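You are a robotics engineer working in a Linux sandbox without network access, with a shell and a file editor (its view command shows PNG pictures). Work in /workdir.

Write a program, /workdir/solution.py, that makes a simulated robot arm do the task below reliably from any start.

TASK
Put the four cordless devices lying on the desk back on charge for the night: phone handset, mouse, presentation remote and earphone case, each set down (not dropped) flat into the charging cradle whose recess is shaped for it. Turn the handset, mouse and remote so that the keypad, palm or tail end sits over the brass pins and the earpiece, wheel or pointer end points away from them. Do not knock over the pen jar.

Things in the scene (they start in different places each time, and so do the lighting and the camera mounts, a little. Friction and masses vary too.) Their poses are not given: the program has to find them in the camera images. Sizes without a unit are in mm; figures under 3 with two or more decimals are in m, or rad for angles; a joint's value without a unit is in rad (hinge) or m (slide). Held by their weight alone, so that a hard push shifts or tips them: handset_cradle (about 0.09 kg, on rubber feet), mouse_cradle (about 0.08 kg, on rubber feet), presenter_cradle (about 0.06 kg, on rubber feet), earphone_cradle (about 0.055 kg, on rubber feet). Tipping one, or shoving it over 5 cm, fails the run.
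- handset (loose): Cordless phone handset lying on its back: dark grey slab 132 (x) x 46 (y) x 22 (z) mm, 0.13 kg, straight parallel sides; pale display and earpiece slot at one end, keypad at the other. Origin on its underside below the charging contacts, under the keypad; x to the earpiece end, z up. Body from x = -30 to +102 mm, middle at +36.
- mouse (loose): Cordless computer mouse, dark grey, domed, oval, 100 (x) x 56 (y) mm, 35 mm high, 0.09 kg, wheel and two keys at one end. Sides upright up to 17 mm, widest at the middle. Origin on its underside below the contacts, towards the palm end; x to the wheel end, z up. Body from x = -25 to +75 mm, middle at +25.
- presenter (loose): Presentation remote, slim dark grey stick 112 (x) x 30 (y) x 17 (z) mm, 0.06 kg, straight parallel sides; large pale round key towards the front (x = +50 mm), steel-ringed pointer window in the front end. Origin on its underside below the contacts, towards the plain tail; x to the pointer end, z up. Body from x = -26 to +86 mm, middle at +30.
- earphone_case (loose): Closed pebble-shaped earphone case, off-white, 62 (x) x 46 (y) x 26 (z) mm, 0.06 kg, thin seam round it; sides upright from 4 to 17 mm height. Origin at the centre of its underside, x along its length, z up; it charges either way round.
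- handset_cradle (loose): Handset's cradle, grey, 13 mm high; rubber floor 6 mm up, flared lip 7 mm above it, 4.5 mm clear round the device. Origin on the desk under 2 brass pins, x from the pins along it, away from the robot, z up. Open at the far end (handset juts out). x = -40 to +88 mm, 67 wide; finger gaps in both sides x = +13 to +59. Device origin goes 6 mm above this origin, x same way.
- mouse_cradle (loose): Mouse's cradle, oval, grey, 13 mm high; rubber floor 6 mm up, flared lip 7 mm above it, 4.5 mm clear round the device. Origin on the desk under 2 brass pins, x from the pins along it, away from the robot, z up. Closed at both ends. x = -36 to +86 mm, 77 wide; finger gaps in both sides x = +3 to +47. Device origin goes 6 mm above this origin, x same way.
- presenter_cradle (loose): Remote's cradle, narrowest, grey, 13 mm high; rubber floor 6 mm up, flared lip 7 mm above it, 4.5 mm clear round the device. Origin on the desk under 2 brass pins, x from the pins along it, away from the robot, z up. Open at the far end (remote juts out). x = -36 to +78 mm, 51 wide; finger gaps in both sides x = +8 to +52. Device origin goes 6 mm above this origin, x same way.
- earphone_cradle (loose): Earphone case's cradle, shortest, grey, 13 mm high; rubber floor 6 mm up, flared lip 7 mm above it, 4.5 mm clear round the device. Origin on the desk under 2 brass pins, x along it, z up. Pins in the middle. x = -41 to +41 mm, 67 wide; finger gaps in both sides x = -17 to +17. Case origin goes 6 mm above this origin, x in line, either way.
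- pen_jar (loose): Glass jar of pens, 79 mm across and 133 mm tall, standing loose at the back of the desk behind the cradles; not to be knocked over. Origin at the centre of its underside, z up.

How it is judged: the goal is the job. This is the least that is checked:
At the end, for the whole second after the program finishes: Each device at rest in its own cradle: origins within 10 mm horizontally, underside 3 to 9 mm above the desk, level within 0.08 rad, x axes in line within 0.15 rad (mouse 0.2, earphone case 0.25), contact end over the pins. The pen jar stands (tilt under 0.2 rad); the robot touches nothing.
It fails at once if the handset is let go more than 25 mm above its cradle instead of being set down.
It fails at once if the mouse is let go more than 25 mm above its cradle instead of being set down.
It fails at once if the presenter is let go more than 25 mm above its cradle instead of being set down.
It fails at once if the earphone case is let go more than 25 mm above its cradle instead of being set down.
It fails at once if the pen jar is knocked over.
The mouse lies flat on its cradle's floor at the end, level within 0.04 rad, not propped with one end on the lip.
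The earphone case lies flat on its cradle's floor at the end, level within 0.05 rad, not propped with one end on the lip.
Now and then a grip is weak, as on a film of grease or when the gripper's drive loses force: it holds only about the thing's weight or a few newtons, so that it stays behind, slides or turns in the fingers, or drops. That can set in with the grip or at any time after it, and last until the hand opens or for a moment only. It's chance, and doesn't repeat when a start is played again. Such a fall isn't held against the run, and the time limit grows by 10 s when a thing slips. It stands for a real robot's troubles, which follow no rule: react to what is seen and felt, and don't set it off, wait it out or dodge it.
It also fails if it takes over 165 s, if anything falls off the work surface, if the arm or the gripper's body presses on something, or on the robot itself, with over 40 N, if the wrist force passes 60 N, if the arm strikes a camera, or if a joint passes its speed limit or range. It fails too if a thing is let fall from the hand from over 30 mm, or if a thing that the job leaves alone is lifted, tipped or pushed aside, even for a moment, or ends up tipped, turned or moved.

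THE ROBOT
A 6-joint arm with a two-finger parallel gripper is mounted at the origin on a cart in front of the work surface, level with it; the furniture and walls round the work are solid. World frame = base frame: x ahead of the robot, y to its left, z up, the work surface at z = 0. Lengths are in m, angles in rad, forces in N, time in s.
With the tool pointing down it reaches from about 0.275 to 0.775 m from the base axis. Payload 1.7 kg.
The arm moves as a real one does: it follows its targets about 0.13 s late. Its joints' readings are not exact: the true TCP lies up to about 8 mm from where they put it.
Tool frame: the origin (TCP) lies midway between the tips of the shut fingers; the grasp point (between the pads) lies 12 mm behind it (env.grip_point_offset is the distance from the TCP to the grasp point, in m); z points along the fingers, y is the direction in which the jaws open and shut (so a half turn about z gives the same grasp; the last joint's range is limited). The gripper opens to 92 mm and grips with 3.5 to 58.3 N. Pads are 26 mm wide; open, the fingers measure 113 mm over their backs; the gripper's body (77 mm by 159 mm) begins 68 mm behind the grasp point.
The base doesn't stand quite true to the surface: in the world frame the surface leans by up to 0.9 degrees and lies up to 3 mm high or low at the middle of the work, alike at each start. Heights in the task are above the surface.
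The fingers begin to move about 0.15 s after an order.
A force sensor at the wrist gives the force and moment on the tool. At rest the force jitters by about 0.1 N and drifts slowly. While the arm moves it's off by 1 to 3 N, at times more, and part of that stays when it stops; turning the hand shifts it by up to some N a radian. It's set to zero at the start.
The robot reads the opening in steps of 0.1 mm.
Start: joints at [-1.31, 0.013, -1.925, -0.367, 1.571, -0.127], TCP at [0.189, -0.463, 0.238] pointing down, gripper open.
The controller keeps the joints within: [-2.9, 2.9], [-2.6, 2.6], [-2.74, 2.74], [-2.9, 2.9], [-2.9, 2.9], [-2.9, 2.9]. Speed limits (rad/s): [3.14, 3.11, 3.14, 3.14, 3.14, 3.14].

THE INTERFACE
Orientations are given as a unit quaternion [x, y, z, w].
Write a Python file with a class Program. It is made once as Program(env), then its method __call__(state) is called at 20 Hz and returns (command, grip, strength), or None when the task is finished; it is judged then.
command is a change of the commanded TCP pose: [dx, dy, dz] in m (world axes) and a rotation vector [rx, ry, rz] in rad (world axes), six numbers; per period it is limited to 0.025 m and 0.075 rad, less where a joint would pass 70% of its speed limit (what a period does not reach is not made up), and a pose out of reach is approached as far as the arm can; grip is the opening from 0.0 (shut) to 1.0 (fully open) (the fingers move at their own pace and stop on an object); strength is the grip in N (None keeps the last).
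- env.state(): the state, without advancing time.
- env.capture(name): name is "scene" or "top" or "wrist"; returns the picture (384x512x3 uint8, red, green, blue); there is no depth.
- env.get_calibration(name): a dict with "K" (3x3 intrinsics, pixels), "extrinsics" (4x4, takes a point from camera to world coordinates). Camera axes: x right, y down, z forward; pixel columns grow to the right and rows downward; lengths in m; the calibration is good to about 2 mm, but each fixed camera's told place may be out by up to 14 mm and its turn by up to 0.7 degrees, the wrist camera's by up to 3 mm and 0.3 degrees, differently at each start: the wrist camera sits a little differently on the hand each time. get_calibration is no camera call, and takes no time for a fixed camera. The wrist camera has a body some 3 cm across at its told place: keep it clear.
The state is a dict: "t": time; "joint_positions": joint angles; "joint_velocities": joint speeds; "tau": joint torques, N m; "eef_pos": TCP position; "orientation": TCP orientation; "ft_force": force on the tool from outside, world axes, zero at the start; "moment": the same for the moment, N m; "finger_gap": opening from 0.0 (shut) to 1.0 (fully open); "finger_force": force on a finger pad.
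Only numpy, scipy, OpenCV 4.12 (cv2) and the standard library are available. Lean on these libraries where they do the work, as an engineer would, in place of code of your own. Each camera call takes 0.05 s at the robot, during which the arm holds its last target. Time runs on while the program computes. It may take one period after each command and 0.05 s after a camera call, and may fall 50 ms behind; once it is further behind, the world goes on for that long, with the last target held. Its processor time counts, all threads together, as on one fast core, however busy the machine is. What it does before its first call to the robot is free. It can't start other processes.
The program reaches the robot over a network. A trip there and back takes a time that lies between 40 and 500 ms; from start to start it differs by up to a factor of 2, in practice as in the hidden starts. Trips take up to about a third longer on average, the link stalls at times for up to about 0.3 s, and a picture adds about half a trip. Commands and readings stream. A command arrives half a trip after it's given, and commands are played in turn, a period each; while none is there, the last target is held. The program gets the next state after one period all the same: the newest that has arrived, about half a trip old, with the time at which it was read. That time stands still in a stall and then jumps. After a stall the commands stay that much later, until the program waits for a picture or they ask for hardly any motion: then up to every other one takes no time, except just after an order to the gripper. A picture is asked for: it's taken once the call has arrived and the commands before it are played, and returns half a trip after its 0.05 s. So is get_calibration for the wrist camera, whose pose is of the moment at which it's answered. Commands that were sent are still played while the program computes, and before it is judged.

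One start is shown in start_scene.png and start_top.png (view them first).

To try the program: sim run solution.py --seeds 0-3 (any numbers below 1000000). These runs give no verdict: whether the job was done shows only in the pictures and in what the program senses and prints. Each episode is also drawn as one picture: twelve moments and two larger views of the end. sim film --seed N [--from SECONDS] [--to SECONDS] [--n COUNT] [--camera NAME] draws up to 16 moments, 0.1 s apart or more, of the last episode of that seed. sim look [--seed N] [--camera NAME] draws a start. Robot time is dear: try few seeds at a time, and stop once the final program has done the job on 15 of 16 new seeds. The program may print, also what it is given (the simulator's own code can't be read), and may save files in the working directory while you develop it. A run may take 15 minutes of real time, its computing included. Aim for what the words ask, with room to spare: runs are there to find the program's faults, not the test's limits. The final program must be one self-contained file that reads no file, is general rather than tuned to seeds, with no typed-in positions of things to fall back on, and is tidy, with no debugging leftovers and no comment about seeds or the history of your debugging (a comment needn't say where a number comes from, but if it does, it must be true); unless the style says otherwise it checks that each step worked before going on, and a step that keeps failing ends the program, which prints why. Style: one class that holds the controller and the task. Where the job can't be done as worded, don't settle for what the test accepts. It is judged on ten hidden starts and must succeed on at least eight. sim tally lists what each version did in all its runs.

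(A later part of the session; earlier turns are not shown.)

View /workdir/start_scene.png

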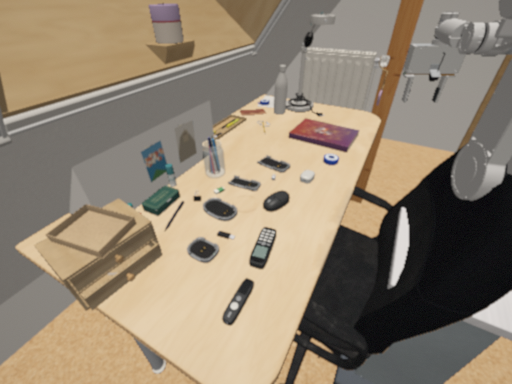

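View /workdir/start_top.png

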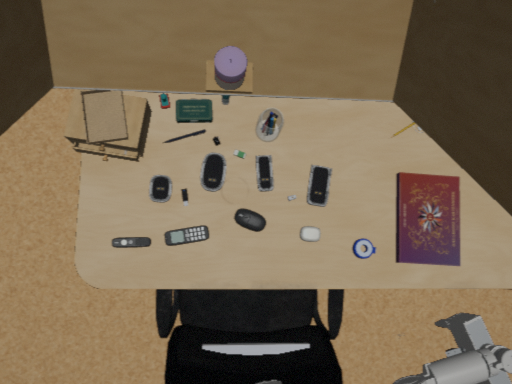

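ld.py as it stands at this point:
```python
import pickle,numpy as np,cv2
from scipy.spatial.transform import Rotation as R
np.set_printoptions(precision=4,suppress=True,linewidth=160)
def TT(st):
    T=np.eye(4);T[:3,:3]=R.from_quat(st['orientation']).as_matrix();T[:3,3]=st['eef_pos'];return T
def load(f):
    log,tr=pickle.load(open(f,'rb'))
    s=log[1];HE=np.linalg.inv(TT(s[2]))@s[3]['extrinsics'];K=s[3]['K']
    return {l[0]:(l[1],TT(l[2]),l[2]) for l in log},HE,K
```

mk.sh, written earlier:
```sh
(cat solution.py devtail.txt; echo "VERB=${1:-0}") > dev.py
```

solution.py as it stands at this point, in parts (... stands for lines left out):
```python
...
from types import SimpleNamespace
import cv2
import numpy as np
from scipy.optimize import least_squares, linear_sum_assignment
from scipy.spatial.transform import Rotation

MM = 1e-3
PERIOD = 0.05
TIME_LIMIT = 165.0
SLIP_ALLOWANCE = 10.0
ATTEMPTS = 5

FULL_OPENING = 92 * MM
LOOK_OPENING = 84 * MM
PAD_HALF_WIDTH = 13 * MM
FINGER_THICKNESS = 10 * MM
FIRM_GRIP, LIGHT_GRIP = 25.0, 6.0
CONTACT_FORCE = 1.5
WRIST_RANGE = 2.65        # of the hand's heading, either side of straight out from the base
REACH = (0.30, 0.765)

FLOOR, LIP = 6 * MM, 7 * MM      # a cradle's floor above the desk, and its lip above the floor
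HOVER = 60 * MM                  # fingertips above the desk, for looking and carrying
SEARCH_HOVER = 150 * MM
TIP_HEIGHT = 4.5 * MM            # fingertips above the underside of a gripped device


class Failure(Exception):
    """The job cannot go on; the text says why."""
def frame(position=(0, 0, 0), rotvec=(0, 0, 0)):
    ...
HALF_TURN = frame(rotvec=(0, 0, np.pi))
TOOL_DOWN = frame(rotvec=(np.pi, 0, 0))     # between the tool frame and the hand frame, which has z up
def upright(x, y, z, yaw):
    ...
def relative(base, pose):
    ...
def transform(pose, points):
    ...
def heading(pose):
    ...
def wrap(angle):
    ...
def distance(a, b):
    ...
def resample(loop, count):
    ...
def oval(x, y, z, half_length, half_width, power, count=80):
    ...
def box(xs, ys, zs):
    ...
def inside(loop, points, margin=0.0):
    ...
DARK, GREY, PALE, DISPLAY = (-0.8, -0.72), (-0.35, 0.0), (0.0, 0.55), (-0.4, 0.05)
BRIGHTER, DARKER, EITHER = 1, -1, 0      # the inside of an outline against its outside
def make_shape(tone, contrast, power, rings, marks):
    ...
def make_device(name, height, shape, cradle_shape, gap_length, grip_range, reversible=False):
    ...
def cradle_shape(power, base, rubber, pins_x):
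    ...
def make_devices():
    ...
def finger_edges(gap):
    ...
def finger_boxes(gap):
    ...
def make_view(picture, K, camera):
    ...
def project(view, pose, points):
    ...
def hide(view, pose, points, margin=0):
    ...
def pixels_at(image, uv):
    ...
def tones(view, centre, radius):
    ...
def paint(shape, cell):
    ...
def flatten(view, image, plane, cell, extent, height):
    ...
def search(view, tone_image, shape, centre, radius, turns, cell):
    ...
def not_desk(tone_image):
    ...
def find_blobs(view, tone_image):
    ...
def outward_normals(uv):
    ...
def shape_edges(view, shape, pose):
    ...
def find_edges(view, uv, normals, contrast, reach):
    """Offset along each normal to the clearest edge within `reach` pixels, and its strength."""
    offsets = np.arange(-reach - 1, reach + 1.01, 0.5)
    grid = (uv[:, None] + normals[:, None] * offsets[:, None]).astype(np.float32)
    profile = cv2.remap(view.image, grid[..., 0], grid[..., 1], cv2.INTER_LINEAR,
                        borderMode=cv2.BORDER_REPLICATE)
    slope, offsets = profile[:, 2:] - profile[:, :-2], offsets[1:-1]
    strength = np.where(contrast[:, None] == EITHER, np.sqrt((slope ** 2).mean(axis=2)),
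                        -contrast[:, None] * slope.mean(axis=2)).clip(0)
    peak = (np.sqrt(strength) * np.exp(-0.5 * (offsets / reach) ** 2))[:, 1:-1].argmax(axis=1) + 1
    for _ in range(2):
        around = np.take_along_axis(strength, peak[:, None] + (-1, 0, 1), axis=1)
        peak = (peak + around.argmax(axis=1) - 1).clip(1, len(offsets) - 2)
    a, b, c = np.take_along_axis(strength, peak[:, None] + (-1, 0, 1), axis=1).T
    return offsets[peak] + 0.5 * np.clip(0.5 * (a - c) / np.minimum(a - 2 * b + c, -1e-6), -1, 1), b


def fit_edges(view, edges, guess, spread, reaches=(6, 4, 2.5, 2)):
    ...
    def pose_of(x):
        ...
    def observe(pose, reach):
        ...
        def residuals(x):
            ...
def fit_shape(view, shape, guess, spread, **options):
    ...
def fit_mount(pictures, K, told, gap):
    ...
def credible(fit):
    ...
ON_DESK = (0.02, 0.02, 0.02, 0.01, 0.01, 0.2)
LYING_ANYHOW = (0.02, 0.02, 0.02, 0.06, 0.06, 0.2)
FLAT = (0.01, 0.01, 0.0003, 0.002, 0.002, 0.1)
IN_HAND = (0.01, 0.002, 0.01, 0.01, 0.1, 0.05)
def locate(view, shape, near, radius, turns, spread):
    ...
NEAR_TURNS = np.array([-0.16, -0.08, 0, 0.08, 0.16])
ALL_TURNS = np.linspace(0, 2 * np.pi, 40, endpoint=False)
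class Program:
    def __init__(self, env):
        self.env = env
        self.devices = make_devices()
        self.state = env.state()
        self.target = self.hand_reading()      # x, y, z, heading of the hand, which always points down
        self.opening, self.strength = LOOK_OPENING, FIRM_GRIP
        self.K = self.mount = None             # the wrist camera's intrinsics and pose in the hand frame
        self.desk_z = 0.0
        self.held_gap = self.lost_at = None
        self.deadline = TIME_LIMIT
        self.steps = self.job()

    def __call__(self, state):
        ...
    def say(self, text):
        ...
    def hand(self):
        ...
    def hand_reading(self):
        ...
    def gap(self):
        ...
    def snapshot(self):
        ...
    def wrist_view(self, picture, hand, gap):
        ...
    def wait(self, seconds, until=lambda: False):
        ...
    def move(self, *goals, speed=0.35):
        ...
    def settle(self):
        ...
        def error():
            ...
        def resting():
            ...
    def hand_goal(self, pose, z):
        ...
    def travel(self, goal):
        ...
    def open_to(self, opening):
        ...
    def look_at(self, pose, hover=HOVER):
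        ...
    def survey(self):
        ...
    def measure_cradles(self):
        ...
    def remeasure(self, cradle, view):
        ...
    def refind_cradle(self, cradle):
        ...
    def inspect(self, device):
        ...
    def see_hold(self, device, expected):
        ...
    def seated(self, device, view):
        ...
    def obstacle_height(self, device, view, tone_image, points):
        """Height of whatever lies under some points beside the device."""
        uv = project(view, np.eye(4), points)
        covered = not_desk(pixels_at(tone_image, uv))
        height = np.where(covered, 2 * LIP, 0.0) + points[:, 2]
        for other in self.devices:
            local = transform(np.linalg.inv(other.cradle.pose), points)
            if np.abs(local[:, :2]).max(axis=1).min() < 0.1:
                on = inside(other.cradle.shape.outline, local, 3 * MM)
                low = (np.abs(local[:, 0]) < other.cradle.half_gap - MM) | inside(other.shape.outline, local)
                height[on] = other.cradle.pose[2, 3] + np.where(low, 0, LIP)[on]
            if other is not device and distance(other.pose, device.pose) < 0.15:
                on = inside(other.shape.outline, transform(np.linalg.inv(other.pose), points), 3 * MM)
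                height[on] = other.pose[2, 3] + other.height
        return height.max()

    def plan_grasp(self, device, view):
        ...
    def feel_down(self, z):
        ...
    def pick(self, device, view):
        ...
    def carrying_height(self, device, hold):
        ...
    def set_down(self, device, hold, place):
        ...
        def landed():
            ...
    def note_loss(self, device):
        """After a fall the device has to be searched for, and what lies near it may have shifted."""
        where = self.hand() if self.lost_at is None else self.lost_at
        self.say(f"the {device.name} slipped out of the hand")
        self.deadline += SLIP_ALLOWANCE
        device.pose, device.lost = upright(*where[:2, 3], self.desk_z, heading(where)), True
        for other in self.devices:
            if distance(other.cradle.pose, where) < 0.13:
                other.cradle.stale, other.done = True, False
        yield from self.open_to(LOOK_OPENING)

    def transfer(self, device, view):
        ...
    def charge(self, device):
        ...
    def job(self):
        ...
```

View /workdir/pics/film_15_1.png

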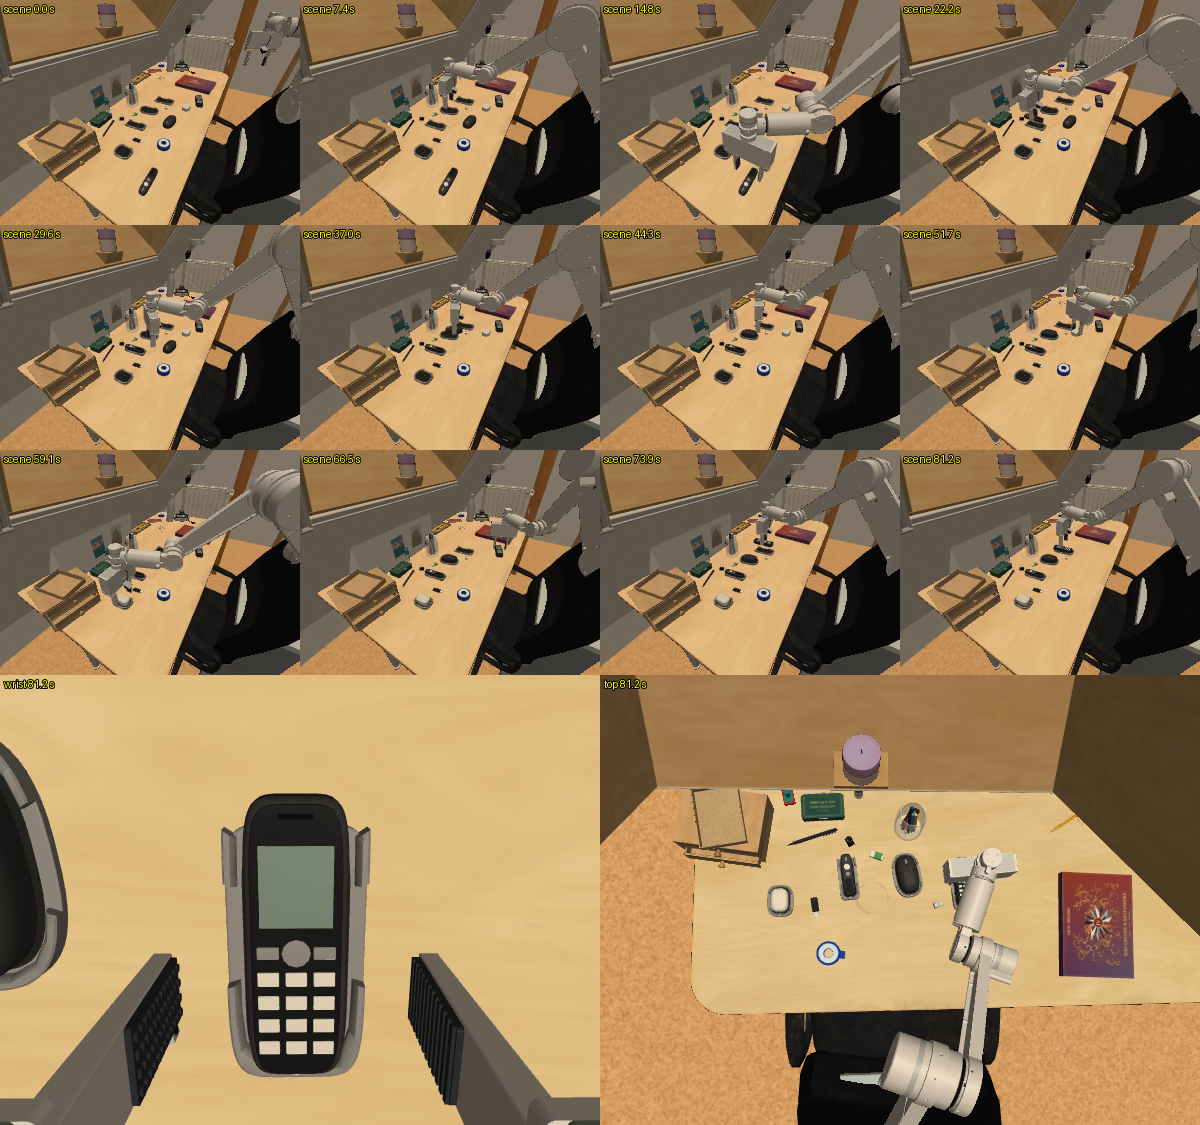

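```bash
cd /workdir; python3 - <<'E'
s=open('solution.py').read()
s=s.replace("np.where(covered, 2 * LIP, 0.0) + points[:, 2]","self.desk_z + np.where(covered, 2 * LIP, -DESK_UNEVENNESS)")
s=s.replace("HOVER = 60","DESK_UNEVENNESS = 6 * MM         # how far the desk's height, as the joints read it, varies\nHOVER = 60",1)
s=s.replace("TIME_LIMIT = 165.0\nSLIP_ALLOWANCE = 10.0\n","").replace("        self.deadline = TIME_LIMIT\n","").replace("        self.deadline += SLIP_ALLOWANCE\n","")
open('solution.py','w').write(s)
E
sh mk.sh 0; sim run dev.py --seeds 2-7
```

```text
seed 2: ran (76.72 s, 1.77 s of it while the program computed)
  peaks (forces smoothed over 0.04 s; joint_speed as a share of its limit): {'wrist_N': 9.05, 'joint_speed': 0.47}
  printed:
          mount [ 3.   -0.05 -0.28] [-0.04 -0.11 -0.17] 1.0
          hold 19.0 earphone case [ 0.29  0.   -4.92  0.   -0.37  0.  ] [-0.34  0.12 -6.08 -0.05  1.46 -0.11] 44.9 25.0
          down earphone case contact-pred -0.84 lowest cmd -2.0 Fmax [4.45 2.16 7.91] grip 6.0 dur 4.8
          seat earphone case [ 0.39  0.57 -2.66] True sup 0.76 0.76
      28.2 s  the earphone case is in its cradle
          hold 35.5 mouse [ 0.3   0.   -4.98  0.    5.6   0.  ] [ 1.03  0.28 -3.87  0.26  0.57  0.07] 54.6 24.9
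          down mouse contact-pred -0.04 lowest cmd -0.8 Fmax [1.79 0.77 3.05] grip 6.0 dur 3.7
          seat mouse [ 0.03 -0.05  0.11] True sup 0.76 0.83
      43.7 s  the mouse is in its cradle
          down remote contact-pred -0.8 lowest cmd -2.0 Fmax [4.73 1.57 8.58] grip 6.0 dur 4.8
          seat remote [ 0.64  0.19 -0.27] True sup 0.52 1.00
      59.4 s  the remote is in its cradle
          down handset contact-pred -0.18 lowest cmd -2.0 Fmax [4.39 1.47 8.47] grip 6.0 dur 4.8
          seat handset [ 0.74 -0.53 -0.  ] True sup 0.91 1.00
      74.9 s  the handset is in its cradle
      74.9 s  all four devices are on charge
    d/r_223303185.pkl
seed 3: ran (87.03 s, 1.78 s of it while the program computed)
  peaks (forces smoothed over 0.04 s; joint_speed as a share of its limit): {'wrist_N': 7.83, 'joint_speed': 0.49}
  printed:
          mount [ 0.4  -0.11 -1.67] [0.06 0.07 0.06] 1.0
          hold 22.5 earphone case [-0.25  0.   -4.99  0.    0.22  0.  ] [-1.06  0.03 -6.66  0.32  1.59 -1.29] 44.9 25.0
          down earphone case contact-pred 0.29 lowest cmd -0.8 Fmax [2.18 0.93 5.72] grip 6.0 dur 3.9
          seat earphone case [ 0.18 -0.06 -0.58] True sup 0.74 0.74
      31.2 s  the earphone case is in its cradle
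          down remote contact-pred -0.31 lowest cmd -2.0 Fmax [3.54 0.58 7.02] grip 6.0 dur 5.2
          seat remote [ 0.46 -1.13  0.77] True sup 0.61 0.90
      50.5 s  the remote is in its cradle
          down handset contact-pred 0.51 lowest cmd -0.8 Fmax [4.36 1.15 7.48] grip 6.0 dur 3.9
          seat handset [0.13 0.04 0.09] True sup 0.90 1.00
      67.2 s  the handset is in its cradle
          down mouse contact-pred 0.1 lowest cmd -0.8 Fmax [1.48 2.45 5.03] grip 6.0 dur 3.9
          seat mouse [ 0.05 -0.29  0.01] True sup 0.86 0.83
      85.1 s  the mouse is in its cradle
      85.1 s  all four devices are on charge
    d/r_223303025.pkl
seed 4: ran (79.4 s, 1.88 s of it while the program computed)
  peaks (forces smoothed over 0.04 s; joint_speed as a share of its limit): {'wrist_N': 7.37, 'joint_speed': 0.57}
  printed:
          mount [-0.17 -0.32  2.45] [0.16 0.03 0.16] 1.0
          down mouse contact-pred 0.53 lowest cmd -0.8 Fmax [3.57 1.44 6.45] grip 6.0 dur 3.6
          seat mouse [ 0.58 -0.57  0.11] True sup 0.61 0.83
      26.8 s  the mouse is in its cradle
          down handset contact-pred -0.6 lowest cmd -2.0 Fmax [3.85 1.01 7.96] grip 6.0 dur 4.8
          seat handset [0.44 0.2  0.03] True sup 0.91 1.00
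      42.5 s  the handset is in its cradle
          down remote contact-pred -0.59 lowest cmd -2.0 Fmax [3.83 2.05 7.55] grip 6.0 dur 4.9
          seat remote [ 0.56  0.25 -0.05] True sup 0.53 1.00
      58.7 s  the remote is in its cradle
          hold 67.0 earphone case [ 0.07  0.   -4.83  0.   -5.76  0.  ] [-1.45 -0.07 -6.77 -0.02 -0.05  0.79] 44.9 25.0
          down earphone case contact-pred -2.15 lowest cmd -3.2 Fmax [1.22 0.59 4.48] grip 6.0 dur 6.4
          seat earphone case [ 0.7  -0.28 -0.89] True sup 0.62 0.62
      77.6 s  the earphone case is in its cradle
      77.6 s  all four devices are on charge
    d/r_223303098.pkl
seed 5: ran (88.92 s, 2.16 s of it while the program computed)
  peaks (forces smoothed over 0.04 s; joint_speed as a share of its limit): {'wrist_N': 9.08, 'joint_speed': 0.54}
  printed:
          mount [-1.4   0.51  1.33] [ 0.04  0.01 -0.16] 1.0
          hold 21.6 earphone case [-0.25  0.   -5.    0.    0.7   0.  ] [ 0.63  0.14 -2.42 -0.05 -0.   -0.8 ] 45.0 25.0
          down earphone case contact-pred None lowest cmd -0.8 Fmax [0.29 0.51 0.71] grip 6.0 dur 6.9
          seat earphone case [ 0.86 -1.2  -0.6 ] False sup 0.53 0.53
          seat earphone case [ 0.77 -1.19  2.02] True sup 0.62 0.62
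      33.2 s  the earphone case is in its cradle
          down mouse contact-pred 0.25 lowest cmd -0.8 Fmax [3.96 1.96 7.02] grip 6.0 dur 3.9
          seat mouse [0.4  0.06 0.08] True sup 0.72 0.83
      50.6 s  the mouse is in its cradle
          down remote contact-pred -0.92 lowest cmd -2.0 Fmax [4.27 2.47 8.42] grip 6.0 dur 5.2
          seat remote [ 0.44 -0.55  1.09] True sup 0.56 0.90
      69.9 s  the remote is in its cradle
          down handset contact-pred -0.21 lowest cmd -0.8 Fmax [1.42 0.44 2.19] grip 6.0 dur 4.0
          seat handset [-0.04 -0.29  0.05] True sup 0.90 1.00
      87.0 s  the handset is in its cradle
      87.0 s  all four devices are on charge
    d/r_223303035.pkl
seed 6: ran (78.64 s, 1.78 s of it while the program computed)
  peaks (forces smoothed over 0.04 s; joint_speed as a share of its limit): {'wrist_N': 8.97, 'joint_speed': 0.54}
  printed:
          mount [ 0.76  0.51 -2.73] [-0.    0.    0.09] 1.0
          down remote contact-pred -1.0 lowest cmd -2.0 Fmax [4.51 0.7  7.45] grip 6.0 dur 4.9
          seat remote [ 0.49 -0.98  0.72] True sup 0.59 0.93
      29.0 s  the remote is in its cradle
          hold 36.3 earphone case [-0.18  0.   -4.94  0.   -2.49  0.  ] [-0.62 -0.09 -5.82  0.03  0.49  0.04] 44.9 25.0
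          down earphone case contact-pred -0.91 lowest cmd -2.0 Fmax [4.42 2.43 8.3 ] grip 6.0 dur 4.9
          seat earphone case [ 0.32 -0.05 -0.36] True sup 0.65 0.65
      45.3 s  the earphone case is in its cradle
          down handset contact-pred -0.34 lowest cmd -2.0 Fmax [4.6  1.54 7.8 ] grip 6.0 dur 4.8
          seat handset [ 0.77 -0.07  0.03] True sup 0.92 1.00
      61.7 s  the handset is in its cradle
          down mouse contact-pred 0.29 lowest cmd -0.8 Fmax [4.22 2.09 7.36] grip 6.0 dur 3.6
          seat mouse [ 0.32 -0.17 -0.1 ] True sup 0.73 0.83
      76.9 s  the mouse is in its cradle
      76.9 s  all four devices are on charge
    d/r_223370931.pkl
seed 7: ran (82.88 s, 1.79 s of it while the program computed)
  peaks (forces smoothed over 0.04 s; joint_speed as a share of its limit): {'wrist_N': 8.08, 'joint_speed': 0.53}
  printed:
          mount [ 0.44 -1.56 -0.92] [ 0.16 -0.11  0.14] 1.0
          down remote contact-pred -1.16 lowest cmd -2.0 Fmax [1.65 1.2  4.08] grip 6.0 dur 5.0
          seat remote [ 0.64  0.3  -0.09] True sup 0.51 1.00
      28.8 s  the remote is in its cradle
          hold 36.5 earphone case [-0.31  0.   -4.89  0.   -4.76  0.  ] [-1.21 -0.18 -5.49 -0.    0.16  1.95] 45.0 25.0
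          down earphone case contact-pred -1.84 lowest cmd -3.2 Fmax [4.09 1.32 7.33] grip 6.0 dur 6.2
          seat earphone case [ 0.85 -0.35 -0.5 ] True sup 0.71 0.71
      47.3 s  the earphone case is in its cradle
          down mouse contact-pred -0.09 lowest cmd -0.8 Fmax [2.28 0.58 3.59] grip 6.0 dur 3.7
          seat mouse [-0.03 -0.03 -0.01] True sup 0.74 0.92
      64.0 s  the mouse is in its cradle
          down handset contact-pred -0.07 lowest cmd -2.0 Fmax [4.84 1.65 7.72] grip 6.0 dur 5.0
          seat handset [ 0.61 -0.21  0.15] True sup 0.89 1.00
      81.1 s  the handset is in its cradle
      81.1 s  all four devices are on charge
    d/r_223371568.pkl
seed 2 drawn, picture: /workdir/pics/film_21_2.png
seed 3 drawn, picture: /workdir/pics/film_21_3.png
seed 4 drawn, picture: /workdir/pics/film_21_4.png
seed 5 drawn, picture: /workdir/pics/film_21_5.png
seed 6 drawn, picture: /workdir/pics/film_21_6.png
seed 7 drawn, picture: /workdir/pics/film_21_7.png
6 run
```

```bash
cd /workdir; cat > show.py <<'E'
from ld import *
import sys
from solution import *
def tile(L,fit,S=2.5,size=(400,440)):
    i,cam,pose,shape,a,b=fit;im=L['shots'][i][0];v=make_view(im,L['K'],cam)
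    o=cv2.resize((255*(im[...,::-1]/255)**.8).astype('uint8'),None,fx=S,fy=S,interpolation=cv2.INTER_CUBIC)
    for u in project(v,pose,shape_edges(v,shape,pose)[0]): cv2.circle(o,tuple(((u+.5)*S-.5).round().astype(int).tolist()),1,(0,255,0),-1)
    c=project(v,pose,np.array([[0,0,.01]]))[0]*S;o=cv2.getRectSubPix(o,size,tuple(map(float,c)));cv2.putText(o,'%.1f %.2f %.2f'%(L['shots'][i][1]['t'],a,b),(5,20),0,.6,(0,0,255),2);return o
if __name__=='__main__':
    rows=[]
    for f in sys.argv[1:]:
        L=pickle.load(open(f,'rb'));rows.append(np.hstack([tile(L,x) for x in L['fits'] if not x[3].marks][:4]))
    cv2.imwrite('m.png',np.vstack(rows))
E
python3 show.py d/r_223303098.pkl d/r_223303035.pkl d/r_223371568.pkl d/r_223303025.pkl; python3 -c "
from ld import *
L=pickle.load(open('d/r_223303035.pkl','rb'))
for st,tg,o,f in L['tr'][::2]:
    if 23<st['t']<31.5: print(round(st['t'],2),tg[:3]*1000,st['eef_pos']*1000,st['ft_force'].round(1),round(o*1000,1),round(st['finger_gap']*92,2),f,round(st['finger_force'],2))
"
```

View /workdir/m.png

```text
23.02 [640.3893 130.1513  54.798 ] [559.6821 154.193   56.7045] [-0.1 -0.  -1.2] 0.0 45.04 25.0 25.0
23.89 [640.8827 129.9814  54.798 ] [640.424  129.9202  55.7328] [-0.3 -0.3 -0.5] 43.5 45.04 6.0 25.0
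23.98 [640.8787 129.8801  54.798 ] [640.5846 129.9837  55.6219] [-0.2 -0.4 -0.6] 43.5 45.04 6.0 25.0
24.07 [640.8778 129.8591  52.2676] [640.7704 129.9396  55.5434] [-0.2 -0.4 -0.6] 43.5 45.04 6.0 25.0
24.17 [640.8778 129.8591  45.3543] [640.7549 129.9899  55.3491] [-0.2 -0.4 -0.5] 43.5 45.04 6.0 25.0
24.29 [640.8778 129.8591  35.9107] [640.8185 129.9098  55.2851] [-0.2 -0.7 -0.5] 43.5 45.35 6.0 5.64
24.39 [640.8778 129.8591  26.467 ] [640.8509 129.9612  55.2821] [-0.1 -0.4 -0.5] 43.5 45.35 6.0 6.0
24.48 [640.8778 129.8591  19.5538] [640.8817 129.7915  55.2754] [-0.2 -0.4 -0.6] 43.5 45.35 6.0 6.0
24.58 [640.8778 129.8591  17.0233] [640.6969 129.5471  54.5371] [-0.1 -0.4 -0.4] 43.5 45.35 6.0 6.0
24.7 [640.8778 129.8591  17.0233] [641.0001 129.5416  50.9427] [-0.2 -0.2 -0.2] 43.5 45.35 6.0 6.0
24.78 [640.8778 129.8591  17.0233] [641.6077 129.5847  45.3849] [ 0.2 -0.  -0.3] 43.5 45.35 6.0 6.0
24.88 [640.8778 129.8591  17.0233] [641.5347 129.6008  35.5327] [-0.  -0.4 -0.2] 43.5 45.35 6.0 6.0
25.0 [640.8778 129.8591  17.0233] [640.8864 129.4726  24.108 ] [-0.2 -0.4 -0.7] 43.5 45.35 6.0 6.0
25.1 [640.8778 129.8591  17.0233] [640.4022 129.4263  17.9492] [ 0.2 -0.5 -0.9] 43.5 45.35 6.0 6.0
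25.14 [640.8778 129.8591  17.0233] [640.3952 129.4748  16.9356] [ 0.  -0.6 -0.7] 43.5 45.35 6.0 6.0
25.23 [640.8778 129.8591  17.0233] [640.6979 129.4709  16.8481] [ 0.1 -0.5 -0.6] 43.5 45.35 6.0 6.0
25.4 [640.8778 129.8591  16.9531] [640.865  129.4575  17.0058] [-0.2 -0.5 -0.5] 43.5 45.35 6.0 6.0
25.49 [640.8778 129.8591  16.3998] [640.8793 129.4784  17.0276] [-0.  -0.4 -0.5] 43.5 45.35 6.0 6.0
25.55 [640.8778 129.8591  15.338 ] [640.8454 129.4806  16.9782] [-0.2 -0.4 -0.6] 43.5 45.35 6.0 6.0
25.65 [640.8778 129.8591  13.8538] [640.8652 129.4966  17.0172] [-0.1 -0.3 -0.6] 43.5 45.35 6.0 6.0
25.77 [640.8778 129.8591  12.0673] [640.8598 129.4821  17.0117] [-0.  -0.4 -0.4] 43.5 45.35 6.0 6.0
25.87 [640.8778 129.8591  10.1233] [640.881  129.4776  17.0137] [-0.1 -0.4 -0.5] 43.5 45.35 6.0 6.0
25.97 [640.8778 129.8591   8.1794] [641.032  129.5051  17.1718] [-0.  -0.4 -0.5] 43.5 45.35 6.0 6.0
26.02 [640.8778 129.8591   6.3929] [641.2576 129.5455  17.3738] [-0.2 -0.4 -0.5] 43.5 45.35 6.0 6.0
26.06 [640.8778 129.8591   4.9087] [641.3887 129.535   17.4912] [-0.3 -0.4 -0.4] 43.5 45.35 6.0 6.0
26.16 [640.8778 129.8591   3.8469] [641.7848 129.5892  17.4631] [-0.3 -0.2 -0.2] 43.5 45.35 6.0 6.0
26.33 [640.8778 129.8591   3.2936] [640.9862 129.4963  12.9405] [ 0.1 -0.3 -0.5] 43.5 45.35 6.0 6.0
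26.5 [640.8778 129.8591   3.2233] [640.3486 129.4268   8.7799] [ 0.2 -0.1 -0.5] 43.5 45.35 6.0 6.0
26.59 [640.8778 129.8591   3.2233] [640.0616 129.3651   6.7655] [-0.  -0.1 -0.6] 43.5 45.35 6.0 6.0
26.69 [640.8778 129.8591   3.2233] [639.963  129.3894   5.0341] [-0.1 -0.3 -0.7] 43.5 45.35 6.0 6.0
26.8 [640.8778 129.8591   3.2233] [640.427  129.4471   4.1677] [-0.3 -0.3 -0.6] 43.5 45.35 6.0 6.0
26.9 [640.8778 129.8591   3.2233] [640.6706 129.4667   3.6808] [-0.1 -0.2 -0.5] 43.5 45.35 6.0 6.0
26.94 [640.8778 129.8591   3.2233] [640.7197 129.4533   3.5784] [-0.1 -0.2 -0.6] 43.5 45.35 6.0 6.0
27.04 [640.8778 129.8591   3.2233] [640.824  129.4744   3.6281] [-0.1 -0.3 -0.5] 43.5 45.35 6.0 6.0
27.13 [640.8778 129.8591   3.2233] [640.8991 129.4652   3.6766] [ 0.1 -0.3 -0.4] 43.5 45.35 6.0 6.0
27.23 [640.8778 129.8591   3.2233] [640.9368 129.4695   3.7249] [-0.1 -0.3 -0.5] 43.5 45.35 6.0 6.0
27.38 [640.8778 129.8591   3.2233] [640.9447 129.4659   3.7323] [-0.  -0.2 -0.6] 43.5 45.35 6.0 6.0
27.45 [640.8778 129.8591   3.2233] [640.9577 129.5015   3.7384] [-0.1 -0.2 -0.5] 43.5 45.35 6.0 6.0
27.45 [640.8778 129.8591   3.2193] [640.9577 129.5015   3.7384] [-0.1 -0.2 -0.5] 43.5 45.35 6.0 6.0
27.68 [640.8778 129.8591   3.2001] [640.9587 129.5064   3.7381] [-0.2 -0.3 -0.4] 43.5 45.35 6.0 6.0
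27.78 [640.8778 129.8591   3.1961] [640.9817 129.4709   3.776 ] [-0.1 -0.3 -0.6] 43.5 45.35 6.0 6.0
27.9 [640.8778 129.8591   3.1961] [640.9488 129.5235   3.7381] [-0.1 -0.2 -0.5] 43.5 45.35 6.0 6.0
28.0 [640.8778 129.8591   3.1961] [640.9941 129.5086   3.7814] [-0.1 -0.3 -0.6] 43.5 45.35 6.0 6.0
28.1 [640.8778 129.8591   3.1961] [640.9972 129.5104   3.8115] [ 0.  -0.3 -0.5] 43.5 45.35 6.0 6.0
28.2 [640.8778 129.8591   3.1961] [640.9488 129.4931   3.7335] [-0.1 -0.3 -0.5] 43.5 45.35 6.0 6.0
28.3 [640.8778 129.8591   3.1961] [640.9591 129.4922   3.7333] [-0.1 -0.2 -0.5] 43.5 45.35 6.0 6.0
28.38 [640.8778 129.8591   3.1961] [640.9386 129.5267   3.7237] [-0.1 -0.3 -0.5] 43.5 45.35 6.0 6.0
28.48 [640.8778 129.8591   3.1961] [640.9551 129.5163   3.7597] [-0.1 -0.2 -0.5] 43.5 45.35 6.0 6.0
28.53 [640.8778 129.8591   3.1961] [640.9882 129.5034   3.7832] [-0.3 -0.4 -0.5] 43.5 45.35 6.0 6.0
28.63 [640.8778 129.8591   3.1961] [640.9599 129.5079   3.7375] [-0.1 -0.1 -0.5] 43.5 45.35 6.0 6.0
28.8 [640.8778 129.8591   3.1961] [640.9803 129.5219   3.7723] [-0.1 -0.3 -0.5] 43.5 45.35 6.0 6.0
28.88 [640.8778 129.8591   3.1961] [640.9811 129.4846   3.783 ] [-0.1 -0.1 -0.4] 43.5 45.35 6.0 6.0
28.98 [640.8778 129.8591   3.1961] [640.9502 129.4781   3.7201] [ 0.  -0.3 -0.6] 43.5 45.35 6.0 6.0
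29.09 [640.8778 129.8591   3.1961] [640.9835 129.5188   3.7893] [-0.2 -0.3 -0.5] 43.5 45.35 6.0 6.0
29.19 [640.8778 129.8591   3.1961] [640.9733 129.508    3.7515] [-0.3 -0.2 -0.5] 43.5 45.35 6.0 6.0
29.27 [640.8778 129.8591   3.1961] [640.9429 129.5347   3.7137] [-0.1 -0.3 -0.5] 43.5 45.35 6.0 6.0
29.37 [640.8778 129.8591   3.1961] [640.9581 129.5175   3.7659] [-0.1 -0.1 -0.5] 43.5 45.35 6.0 6.0
29.47 [640.8778 129.8591   3.1961] [640.9488 129.5315   3.7273] [-0.1 -0.3 -0.7] 43.5 45.35 6.0 6.0
29.57 [640.8778 129.8591   3.1961] [640.9651 129.4802   3.75  ] [-0.1 -0.3 -0.5] 43.5 45.35 6.0 6.0
29.7 [640.8778 129.8591   3.1961] [640.9712 129.4491   3.7593] [-0.2 -0.2 -0.5] 43.5 45.35 6.0 6.0
29.75 [640.8778 129.8591   3.1961] [640.983  129.4768   3.757 ] [-0.2 -0.3 -0.5] 43.5 45.35 6.0 6.0
29.85 [640.8778 129.8591   3.1961] [640.958  129.5011   3.7457] [-0.1 -0.4 -0.6] 43.5 45.35 6.0 6.0
29.94 [640.8778 129.8591   3.1961] [640.9551 129.4954   3.7349] [-0.1 -0.3 -0.3] 43.5 45.35 6.0 6.0
30.04 [640.8778 129.8591   3.1961] [640.9617 129.4869   3.7435] [-0.1 -0.2 -0.5] 43.5 45.35 6.0 6.0
30.19 [640.8778 129.8591   3.1961] [640.9613 129.5177   3.7345] [-0.1 -0.2 -0.5] 58.0 45.35 25.0 6.0
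30.27 [640.8778 129.8591   3.1961] [640.9816 129.5104   3.7729] [-0.1 -0.2 -0.4] 58.0 45.35 25.0 6.0
30.35 [640.8778 129.8591   3.1961] [640.9548 129.5196   3.7489] [-0.2 -0.3 -0.5] 58.0 45.35 25.0 6.0
30.45 [640.8778 129.8591   3.1961] [640.9867 129.4754   3.7677] [-0.1 -0.1 -0.4] 58.0 45.35 25.0 6.0
30.54 [640.8778 129.8591   3.1961] [640.9693 129.5139   3.7811] [-0.  -0.1 -0.5] 58.0 45.14 25.0 17.58
30.69 [640.8778 129.8591   3.1961] [640.9781 129.51     3.7647] [-0.2 -0.5 -0.4] 58.0 45.35 25.0 4.0
30.79 [640.8778 129.8591   3.1961] [641.0892 129.5172   3.8836] [-0.1 -0.2  0. ] 58.0 55.86 25.0 0.0
30.88 [640.8778 129.8591   3.843 ] [641.1581 129.514    3.9538] [-0.1 -0.2  0.1] 84.0 57.61 25.0 0.0
30.98 [640.8778 129.8591   8.8251] [641.1238 129.5128   3.8873] [-0.1 -0.2 -0. ] 84.0 57.92 25.0 0.0
31.08 [640.8778 129.8591  17.8024] [641.1344 129.4878   3.9014] [-0.1 -0.3 -0.1] 84.0 58.03 25.0 0.0
31.16 [640.8778 129.8591  28.997 ] [641.1362 129.5395   3.9094] [-0.3 -0.2  0.1] 84.0 58.03 25.0 0.0
31.16 [640.8778 129.8591  40.1917] [641.1362 129.5395   3.9094] [-0.3 -0.2  0.1] 84.0 58.03 25.0 0.0
31.26 [640.8778 129.8591  49.169 ] [641.1208 129.489    3.8841] [-0.2 -0.3  0.1] 84.0 58.03 25.0 0.0
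31.48 [640.8778 129.8591  54.1511] [641.1229 129.4941   3.884 ] [-0.  -0.2 -0. ] 84.0 59.06 25.0 0.0
```

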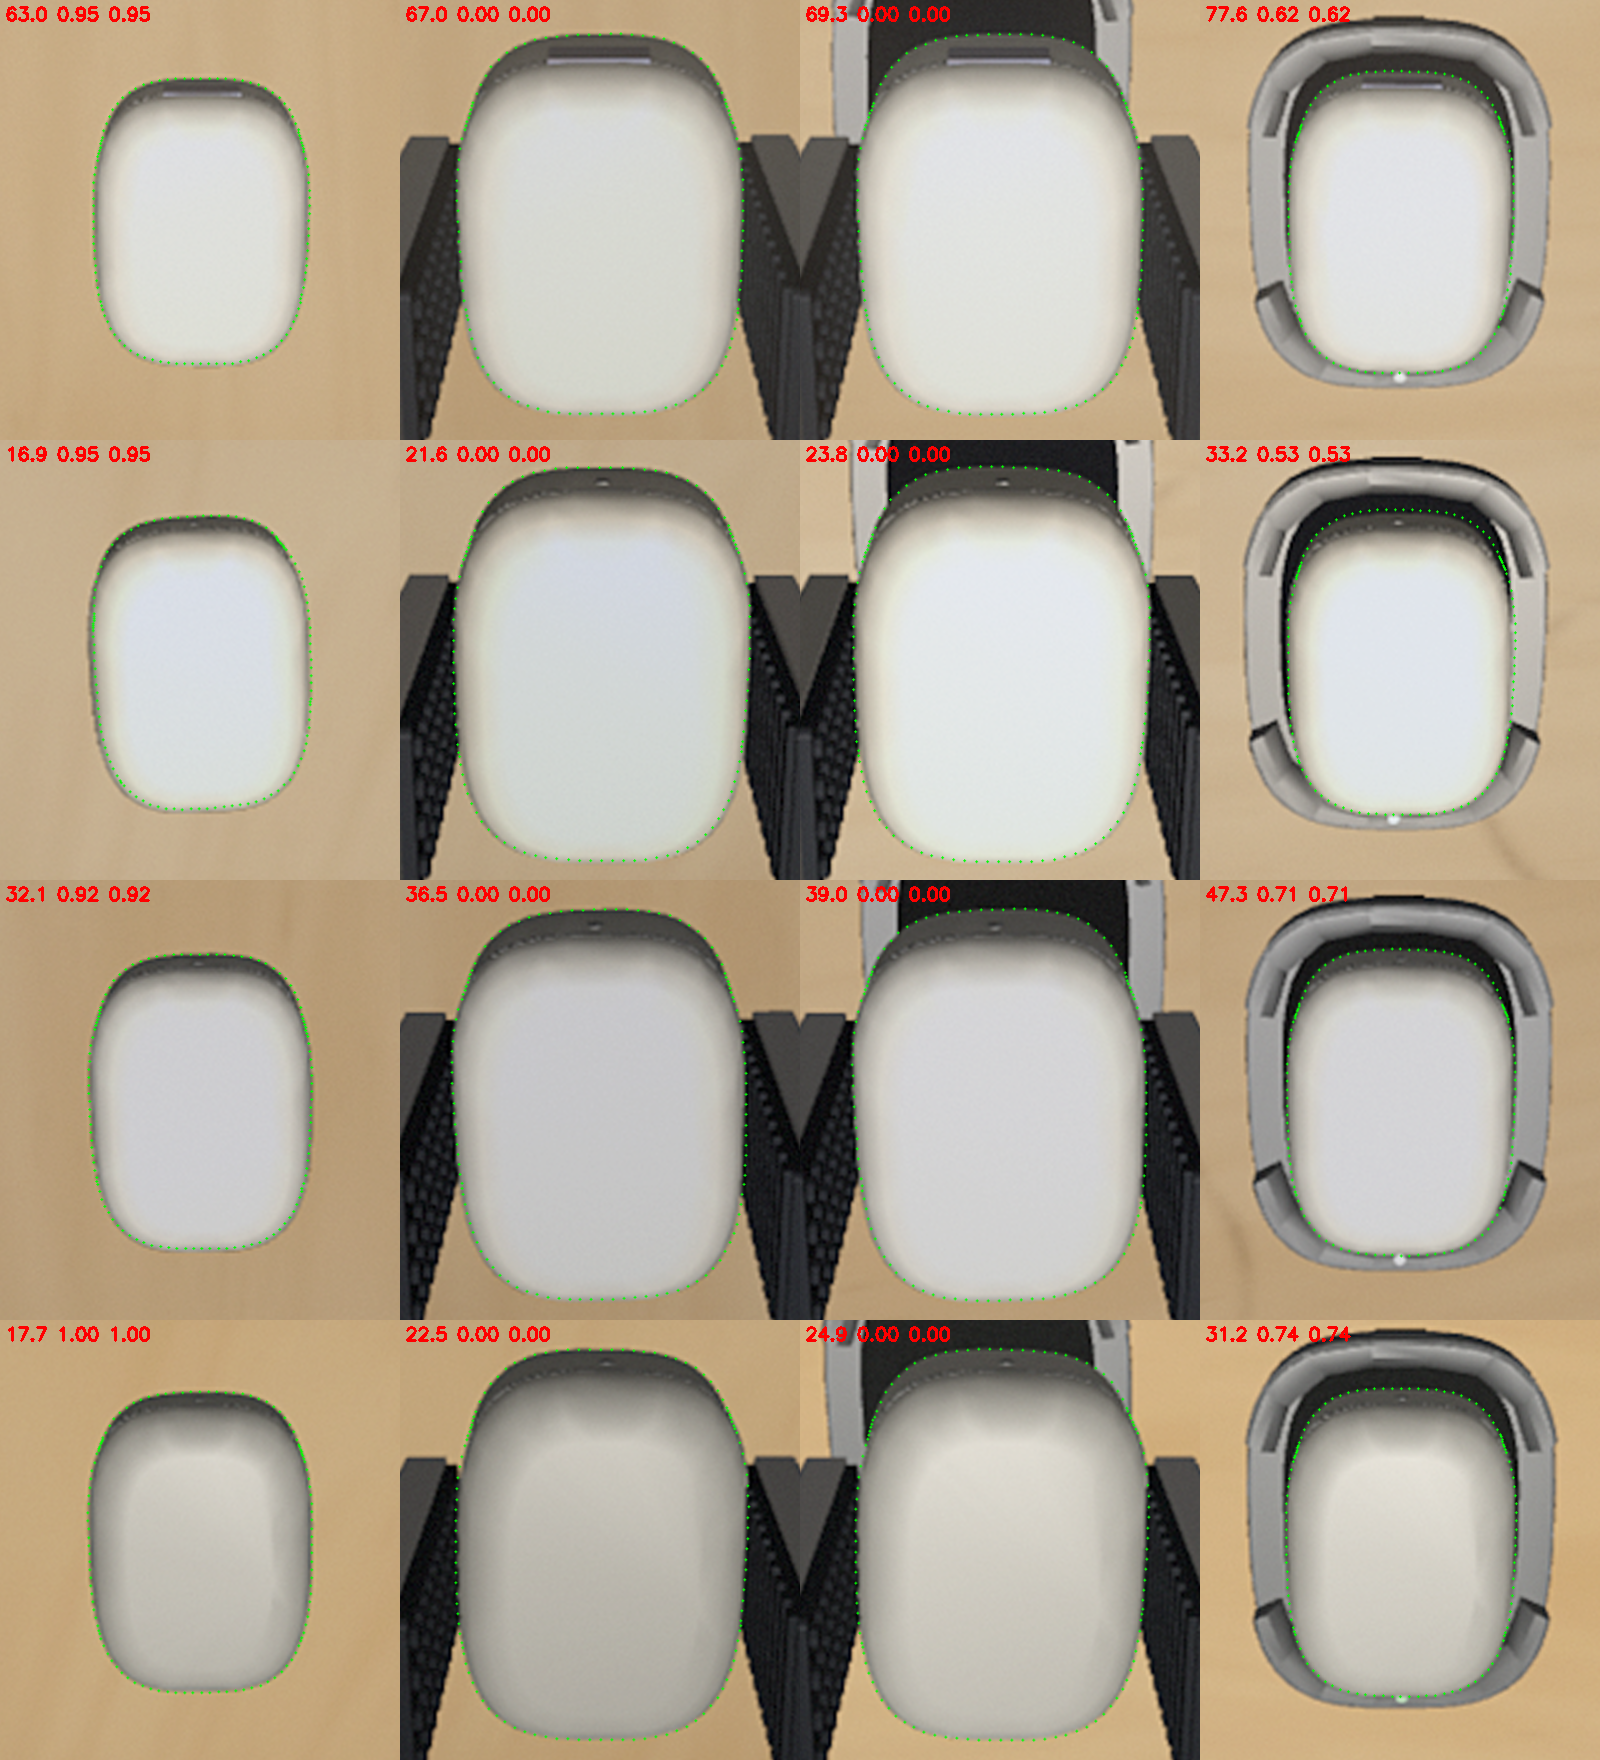

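```bash
cd /workdir; python3 - <<'E'
s=open('solution.py').read()
s=s.replace('''    strength = np.where(contrast[:, None] == EITHER, np.sqrt((slope ** 2).mean(axis=2)),
                        -contrast[:, None] * slope.mean(axis=2)).clip(0)
''','''    brightening, reddening = slope.mean(axis=2), slope[..., 0] - slope[..., 2]
    strength = np.where(contrast[:, None] == GREYER, np.hypot(reddening.clip(0), 0.25 * brightening),
                        -contrast[:, None] * brightening).clip(0)
''').replace("EITHER","GREYER")
open('solution.py','w').write(s)
E
cat > t3.py <<'E'
from ld import *
import glob
from solution import *
def d6(p): return np.r_[p[:3,3]*1000, np.degrees(Rotation.from_matrix(p[:3,:3]).as_euler('xyz'))].round(1)
class Env:
    def state(s): return s.st
D=make_devices()
for f in sorted(glob.glob('d/r_*')):
    L=pickle.load(open(f,'rb'));e=Env();e.st=L['tr'][0][0];P=Program(e);P.K=L['K'];P.mount=L['mount']
    def view(i,hand=False):
        P.state=L['shots'][i][1];return P.wrist_view(L['shots'][i][0],np.eye(4) if hand else P.hand(),P.gap())
    C=np.array([x[2][:3,3] for x in L['fits'][:4]]);pl=np.polyfit(C[:,1],C[:,2]-.006,1)
    print(f,pl*1000,(np.polyval(pl,C[:,1])-C[:,2]+.006)*1000,[round(fit_shape(view(i),x[3],x[2],ON_DESK).support,2).item() for i,x in enumerate(L['fits'][:4])]);line='';done=set()
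    for i,cam,pose,sh,a,b in L['fits'][4:]:
        d=[d for d in D if abs(d.shape.body-sh.body).max()<1e-9][0] if 0 else [d for d in D if d.shape.body.shape==sh.body.shape and np.allclose(d.shape.body,sh.body)][0]
        if a==0:
            if not sh.marks: g=fit_shape(view(i,True),d.shape,pose,IN_HAND,reaches=(10,5,2.5,2));print('   hold',d6(pose),d6(g.pose),round(g.support,2))
        elif d.name not in done:
            done.add(d.name);z=np.polyval(pl,pose[1,3]);st=upright(*pose[:2,3],z,heading(pose))
            g=fit_shape(view(i),d.shape,st,ON_DESK);h=fit_shape(view(i),d.shape,st,LYING_ANYHOW)
            line+='  %s %.1f/%.1f/%.1f (%.2f, %.1f)'%(d.name[:4],(pose[2,3]-z)*1e3,(g.pose[2,3]-z)*1e3,(h.pose[2,3]-z)*1e3,g.support,d6(h.pose)[4])
    print(line)
E
python3 t3.py
```

```text
d/r_223216240.pkl [ 6.5595 -6.6058] [ 0.0948  0.1197 -0.4898  0.2754] [0.87, 0.86, 0.9, 0.85]
   hold [-0.2  0.1 -5.7 -0.1  0.8 -0.1] [-0.4  0.  -6.1 -0.1  1.2 -0.1] 1.0
   hold [-0.1  0.  -5.6 -0.1  0.5 -0.1] [-0.2  0.  -5.9 -0.2  0.8 -0.1] 0.96
  remo -1.2/-1.2/-1.2 (0.99, 0.1)  mous 0.0/0.2/0.0 (0.99, 0.5)  earp 0.7/-0.0/-0.1 (1.00, 0.2)  hand -0.1/-0.2/-0.1 (1.00, -1.1)
d/r_223303025.pkl [ 5.3879 -6.3023] [ 0.2324 -0.4756  0.2122  0.0309] [0.86, 0.91, 0.87, 0.87]
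   hold [-1.1  0.  -6.7  0.3  1.6 -1.3] [-1.3  0.1 -7.   0.6  1.9 -1.4] 1.0
   hold [-1.   0.1 -6.7  0.6  1.8 -1.5] [-1.   0.1 -6.8  0.9  1.6 -1.6] 0.97
  earp 0.2/-0.6/-0.7 (1.00, 0.7)  remo -1.4/-1.4/-1.4 (0.99, 0.4)  hand -0.2/-0.3/-0.2 (1.00, -0.7)  mous -0.9/-0.8/-0.9 (1.00, 0.2)
d/r_223303035.pkl [ 7.4133 -5.747 ] [-0.0059  0.2717 -0.4797  0.2139] [0.86, 0.89, 0.86, 0.86]
   hold [ 0.6  0.1 -2.4 -0.1 -0.  -0.8] [ 0.5 -0.  -1.9  0.   1.1  0. ] 1.0
   hold [ 0.5  0.1 -2.3 -0.1  1.  -0.8] [ 0.6  0.  -1.8 -0.   1.1  0.1] 0.97
  earp -4.2/-0.8/-0.8 (1.00, 0.2)  mous -0.1/-0.1/-0.1 (1.00, 0.2)  remo -0.1/-0.2/-0.1 (1.00, -0.5)  hand -2.1/-2.1/-2.1 (1.00, -0.3)
d/r_223303098.pkl [ 5.5497 -5.7812] [ 0.4648 -0.7745  0.1757  0.1339] [0.85, 0.86, 0.88, 0.89]
   hold [-1.5 -0.1 -6.8 -0.  -0.1  0.8] [-1.6  0.1 -6.5 -0.1  1.   0. ] 1.0
   hold [-1.7 -0.1 -7.2 -0.   0.7  0.9] [-1.5  0.  -6.4 -0.1  0.8  0. ] 0.93
  mous -0.5/-0.4/-0.4 (1.00, 0.4)  hand -0.4/-0.5/-0.4 (1.00, -0.9)  remo -0.2/-0.2/-0.2 (1.00, -0.2)  earp -0.0/-1.4/-1.4 (1.00, -0.0)
d/r_223303185.pkl [ 5.7501 -6.4121] [ 0.2284 -0.1517 -0.3984  0.3216] [0.86, 0.86, 0.88, 0.87]
   hold [-0.3  0.1 -6.1 -0.1  1.5 -0.1] [-0.6  0.1 -6.6 -0.1  1.8 -0.1] 1.0
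   hold [-0.4  0.1 -6.2 -0.1  1.6 -0.2] [-0.5  0.1 -6.6 -0.1  1.8 -0.3] 0.88
  earp -0.1/-1.2/-1.4 (1.00, 0.6)  mous -1.6/-0.4/-0.6 (0.99, 0.9)  remo -0.2/-0.1/-0.2 (1.00, 0.3)  hand -0.3/-0.3/-0.3 (1.00, -0.6)
d/r_223370931.pkl [ 5.6762 -6.2927] [ 0.3239 -0.7392  0.4433 -0.028 ] [0.86, 0.91, 0.86, 0.87]
   hold [-0.6 -0.1 -5.8  0.   0.5  0. ] [-1.  -0.  -6.3  0.1  1.8 -0.1] 1.0
   hold [-0.7 -0.1 -5.9  0.1  1.4 -0.2] [-1.  -0.  -6.3  0.1  2.3 -0.1] 0.92
  remo -0.6/-0.6/-0.6 (0.99, 0.2)  earp 0.8/-0.3/-0.5 (1.00, 0.9)  hand -1.4/-1.4/-1.4 (1.00, -0.2)  mous -0.4/-0.2/-0.3 (0.98, 0.4)
d/r_223371568.pkl [ 6.1757 -5.9773] [ 0.3532 -0.7305  0.3329  0.0443] [0.86, 0.86, 0.85, 0.86]
   hold [-1.2 -0.2 -5.5 -0.   0.2  2. ] [-1.5  0.  -5.3  0.   1.5  1.2] 1.0
   hold [-1.5 -0.2 -5.7  0.1  1.5  1.7] [-1.3 -0.  -5.1  0.1  1.4  1.1] 0.93
  remo -0.7/-0.6/-0.7 (0.99, 0.2)  earp -1.6/-1.7/-1.7 (1.00, 0.2)  mous -0.3/-0.4/-0.3 (0.99, -0.1)  hand -0.8/-0.8/-0.8 (1.00, -1.0)
```

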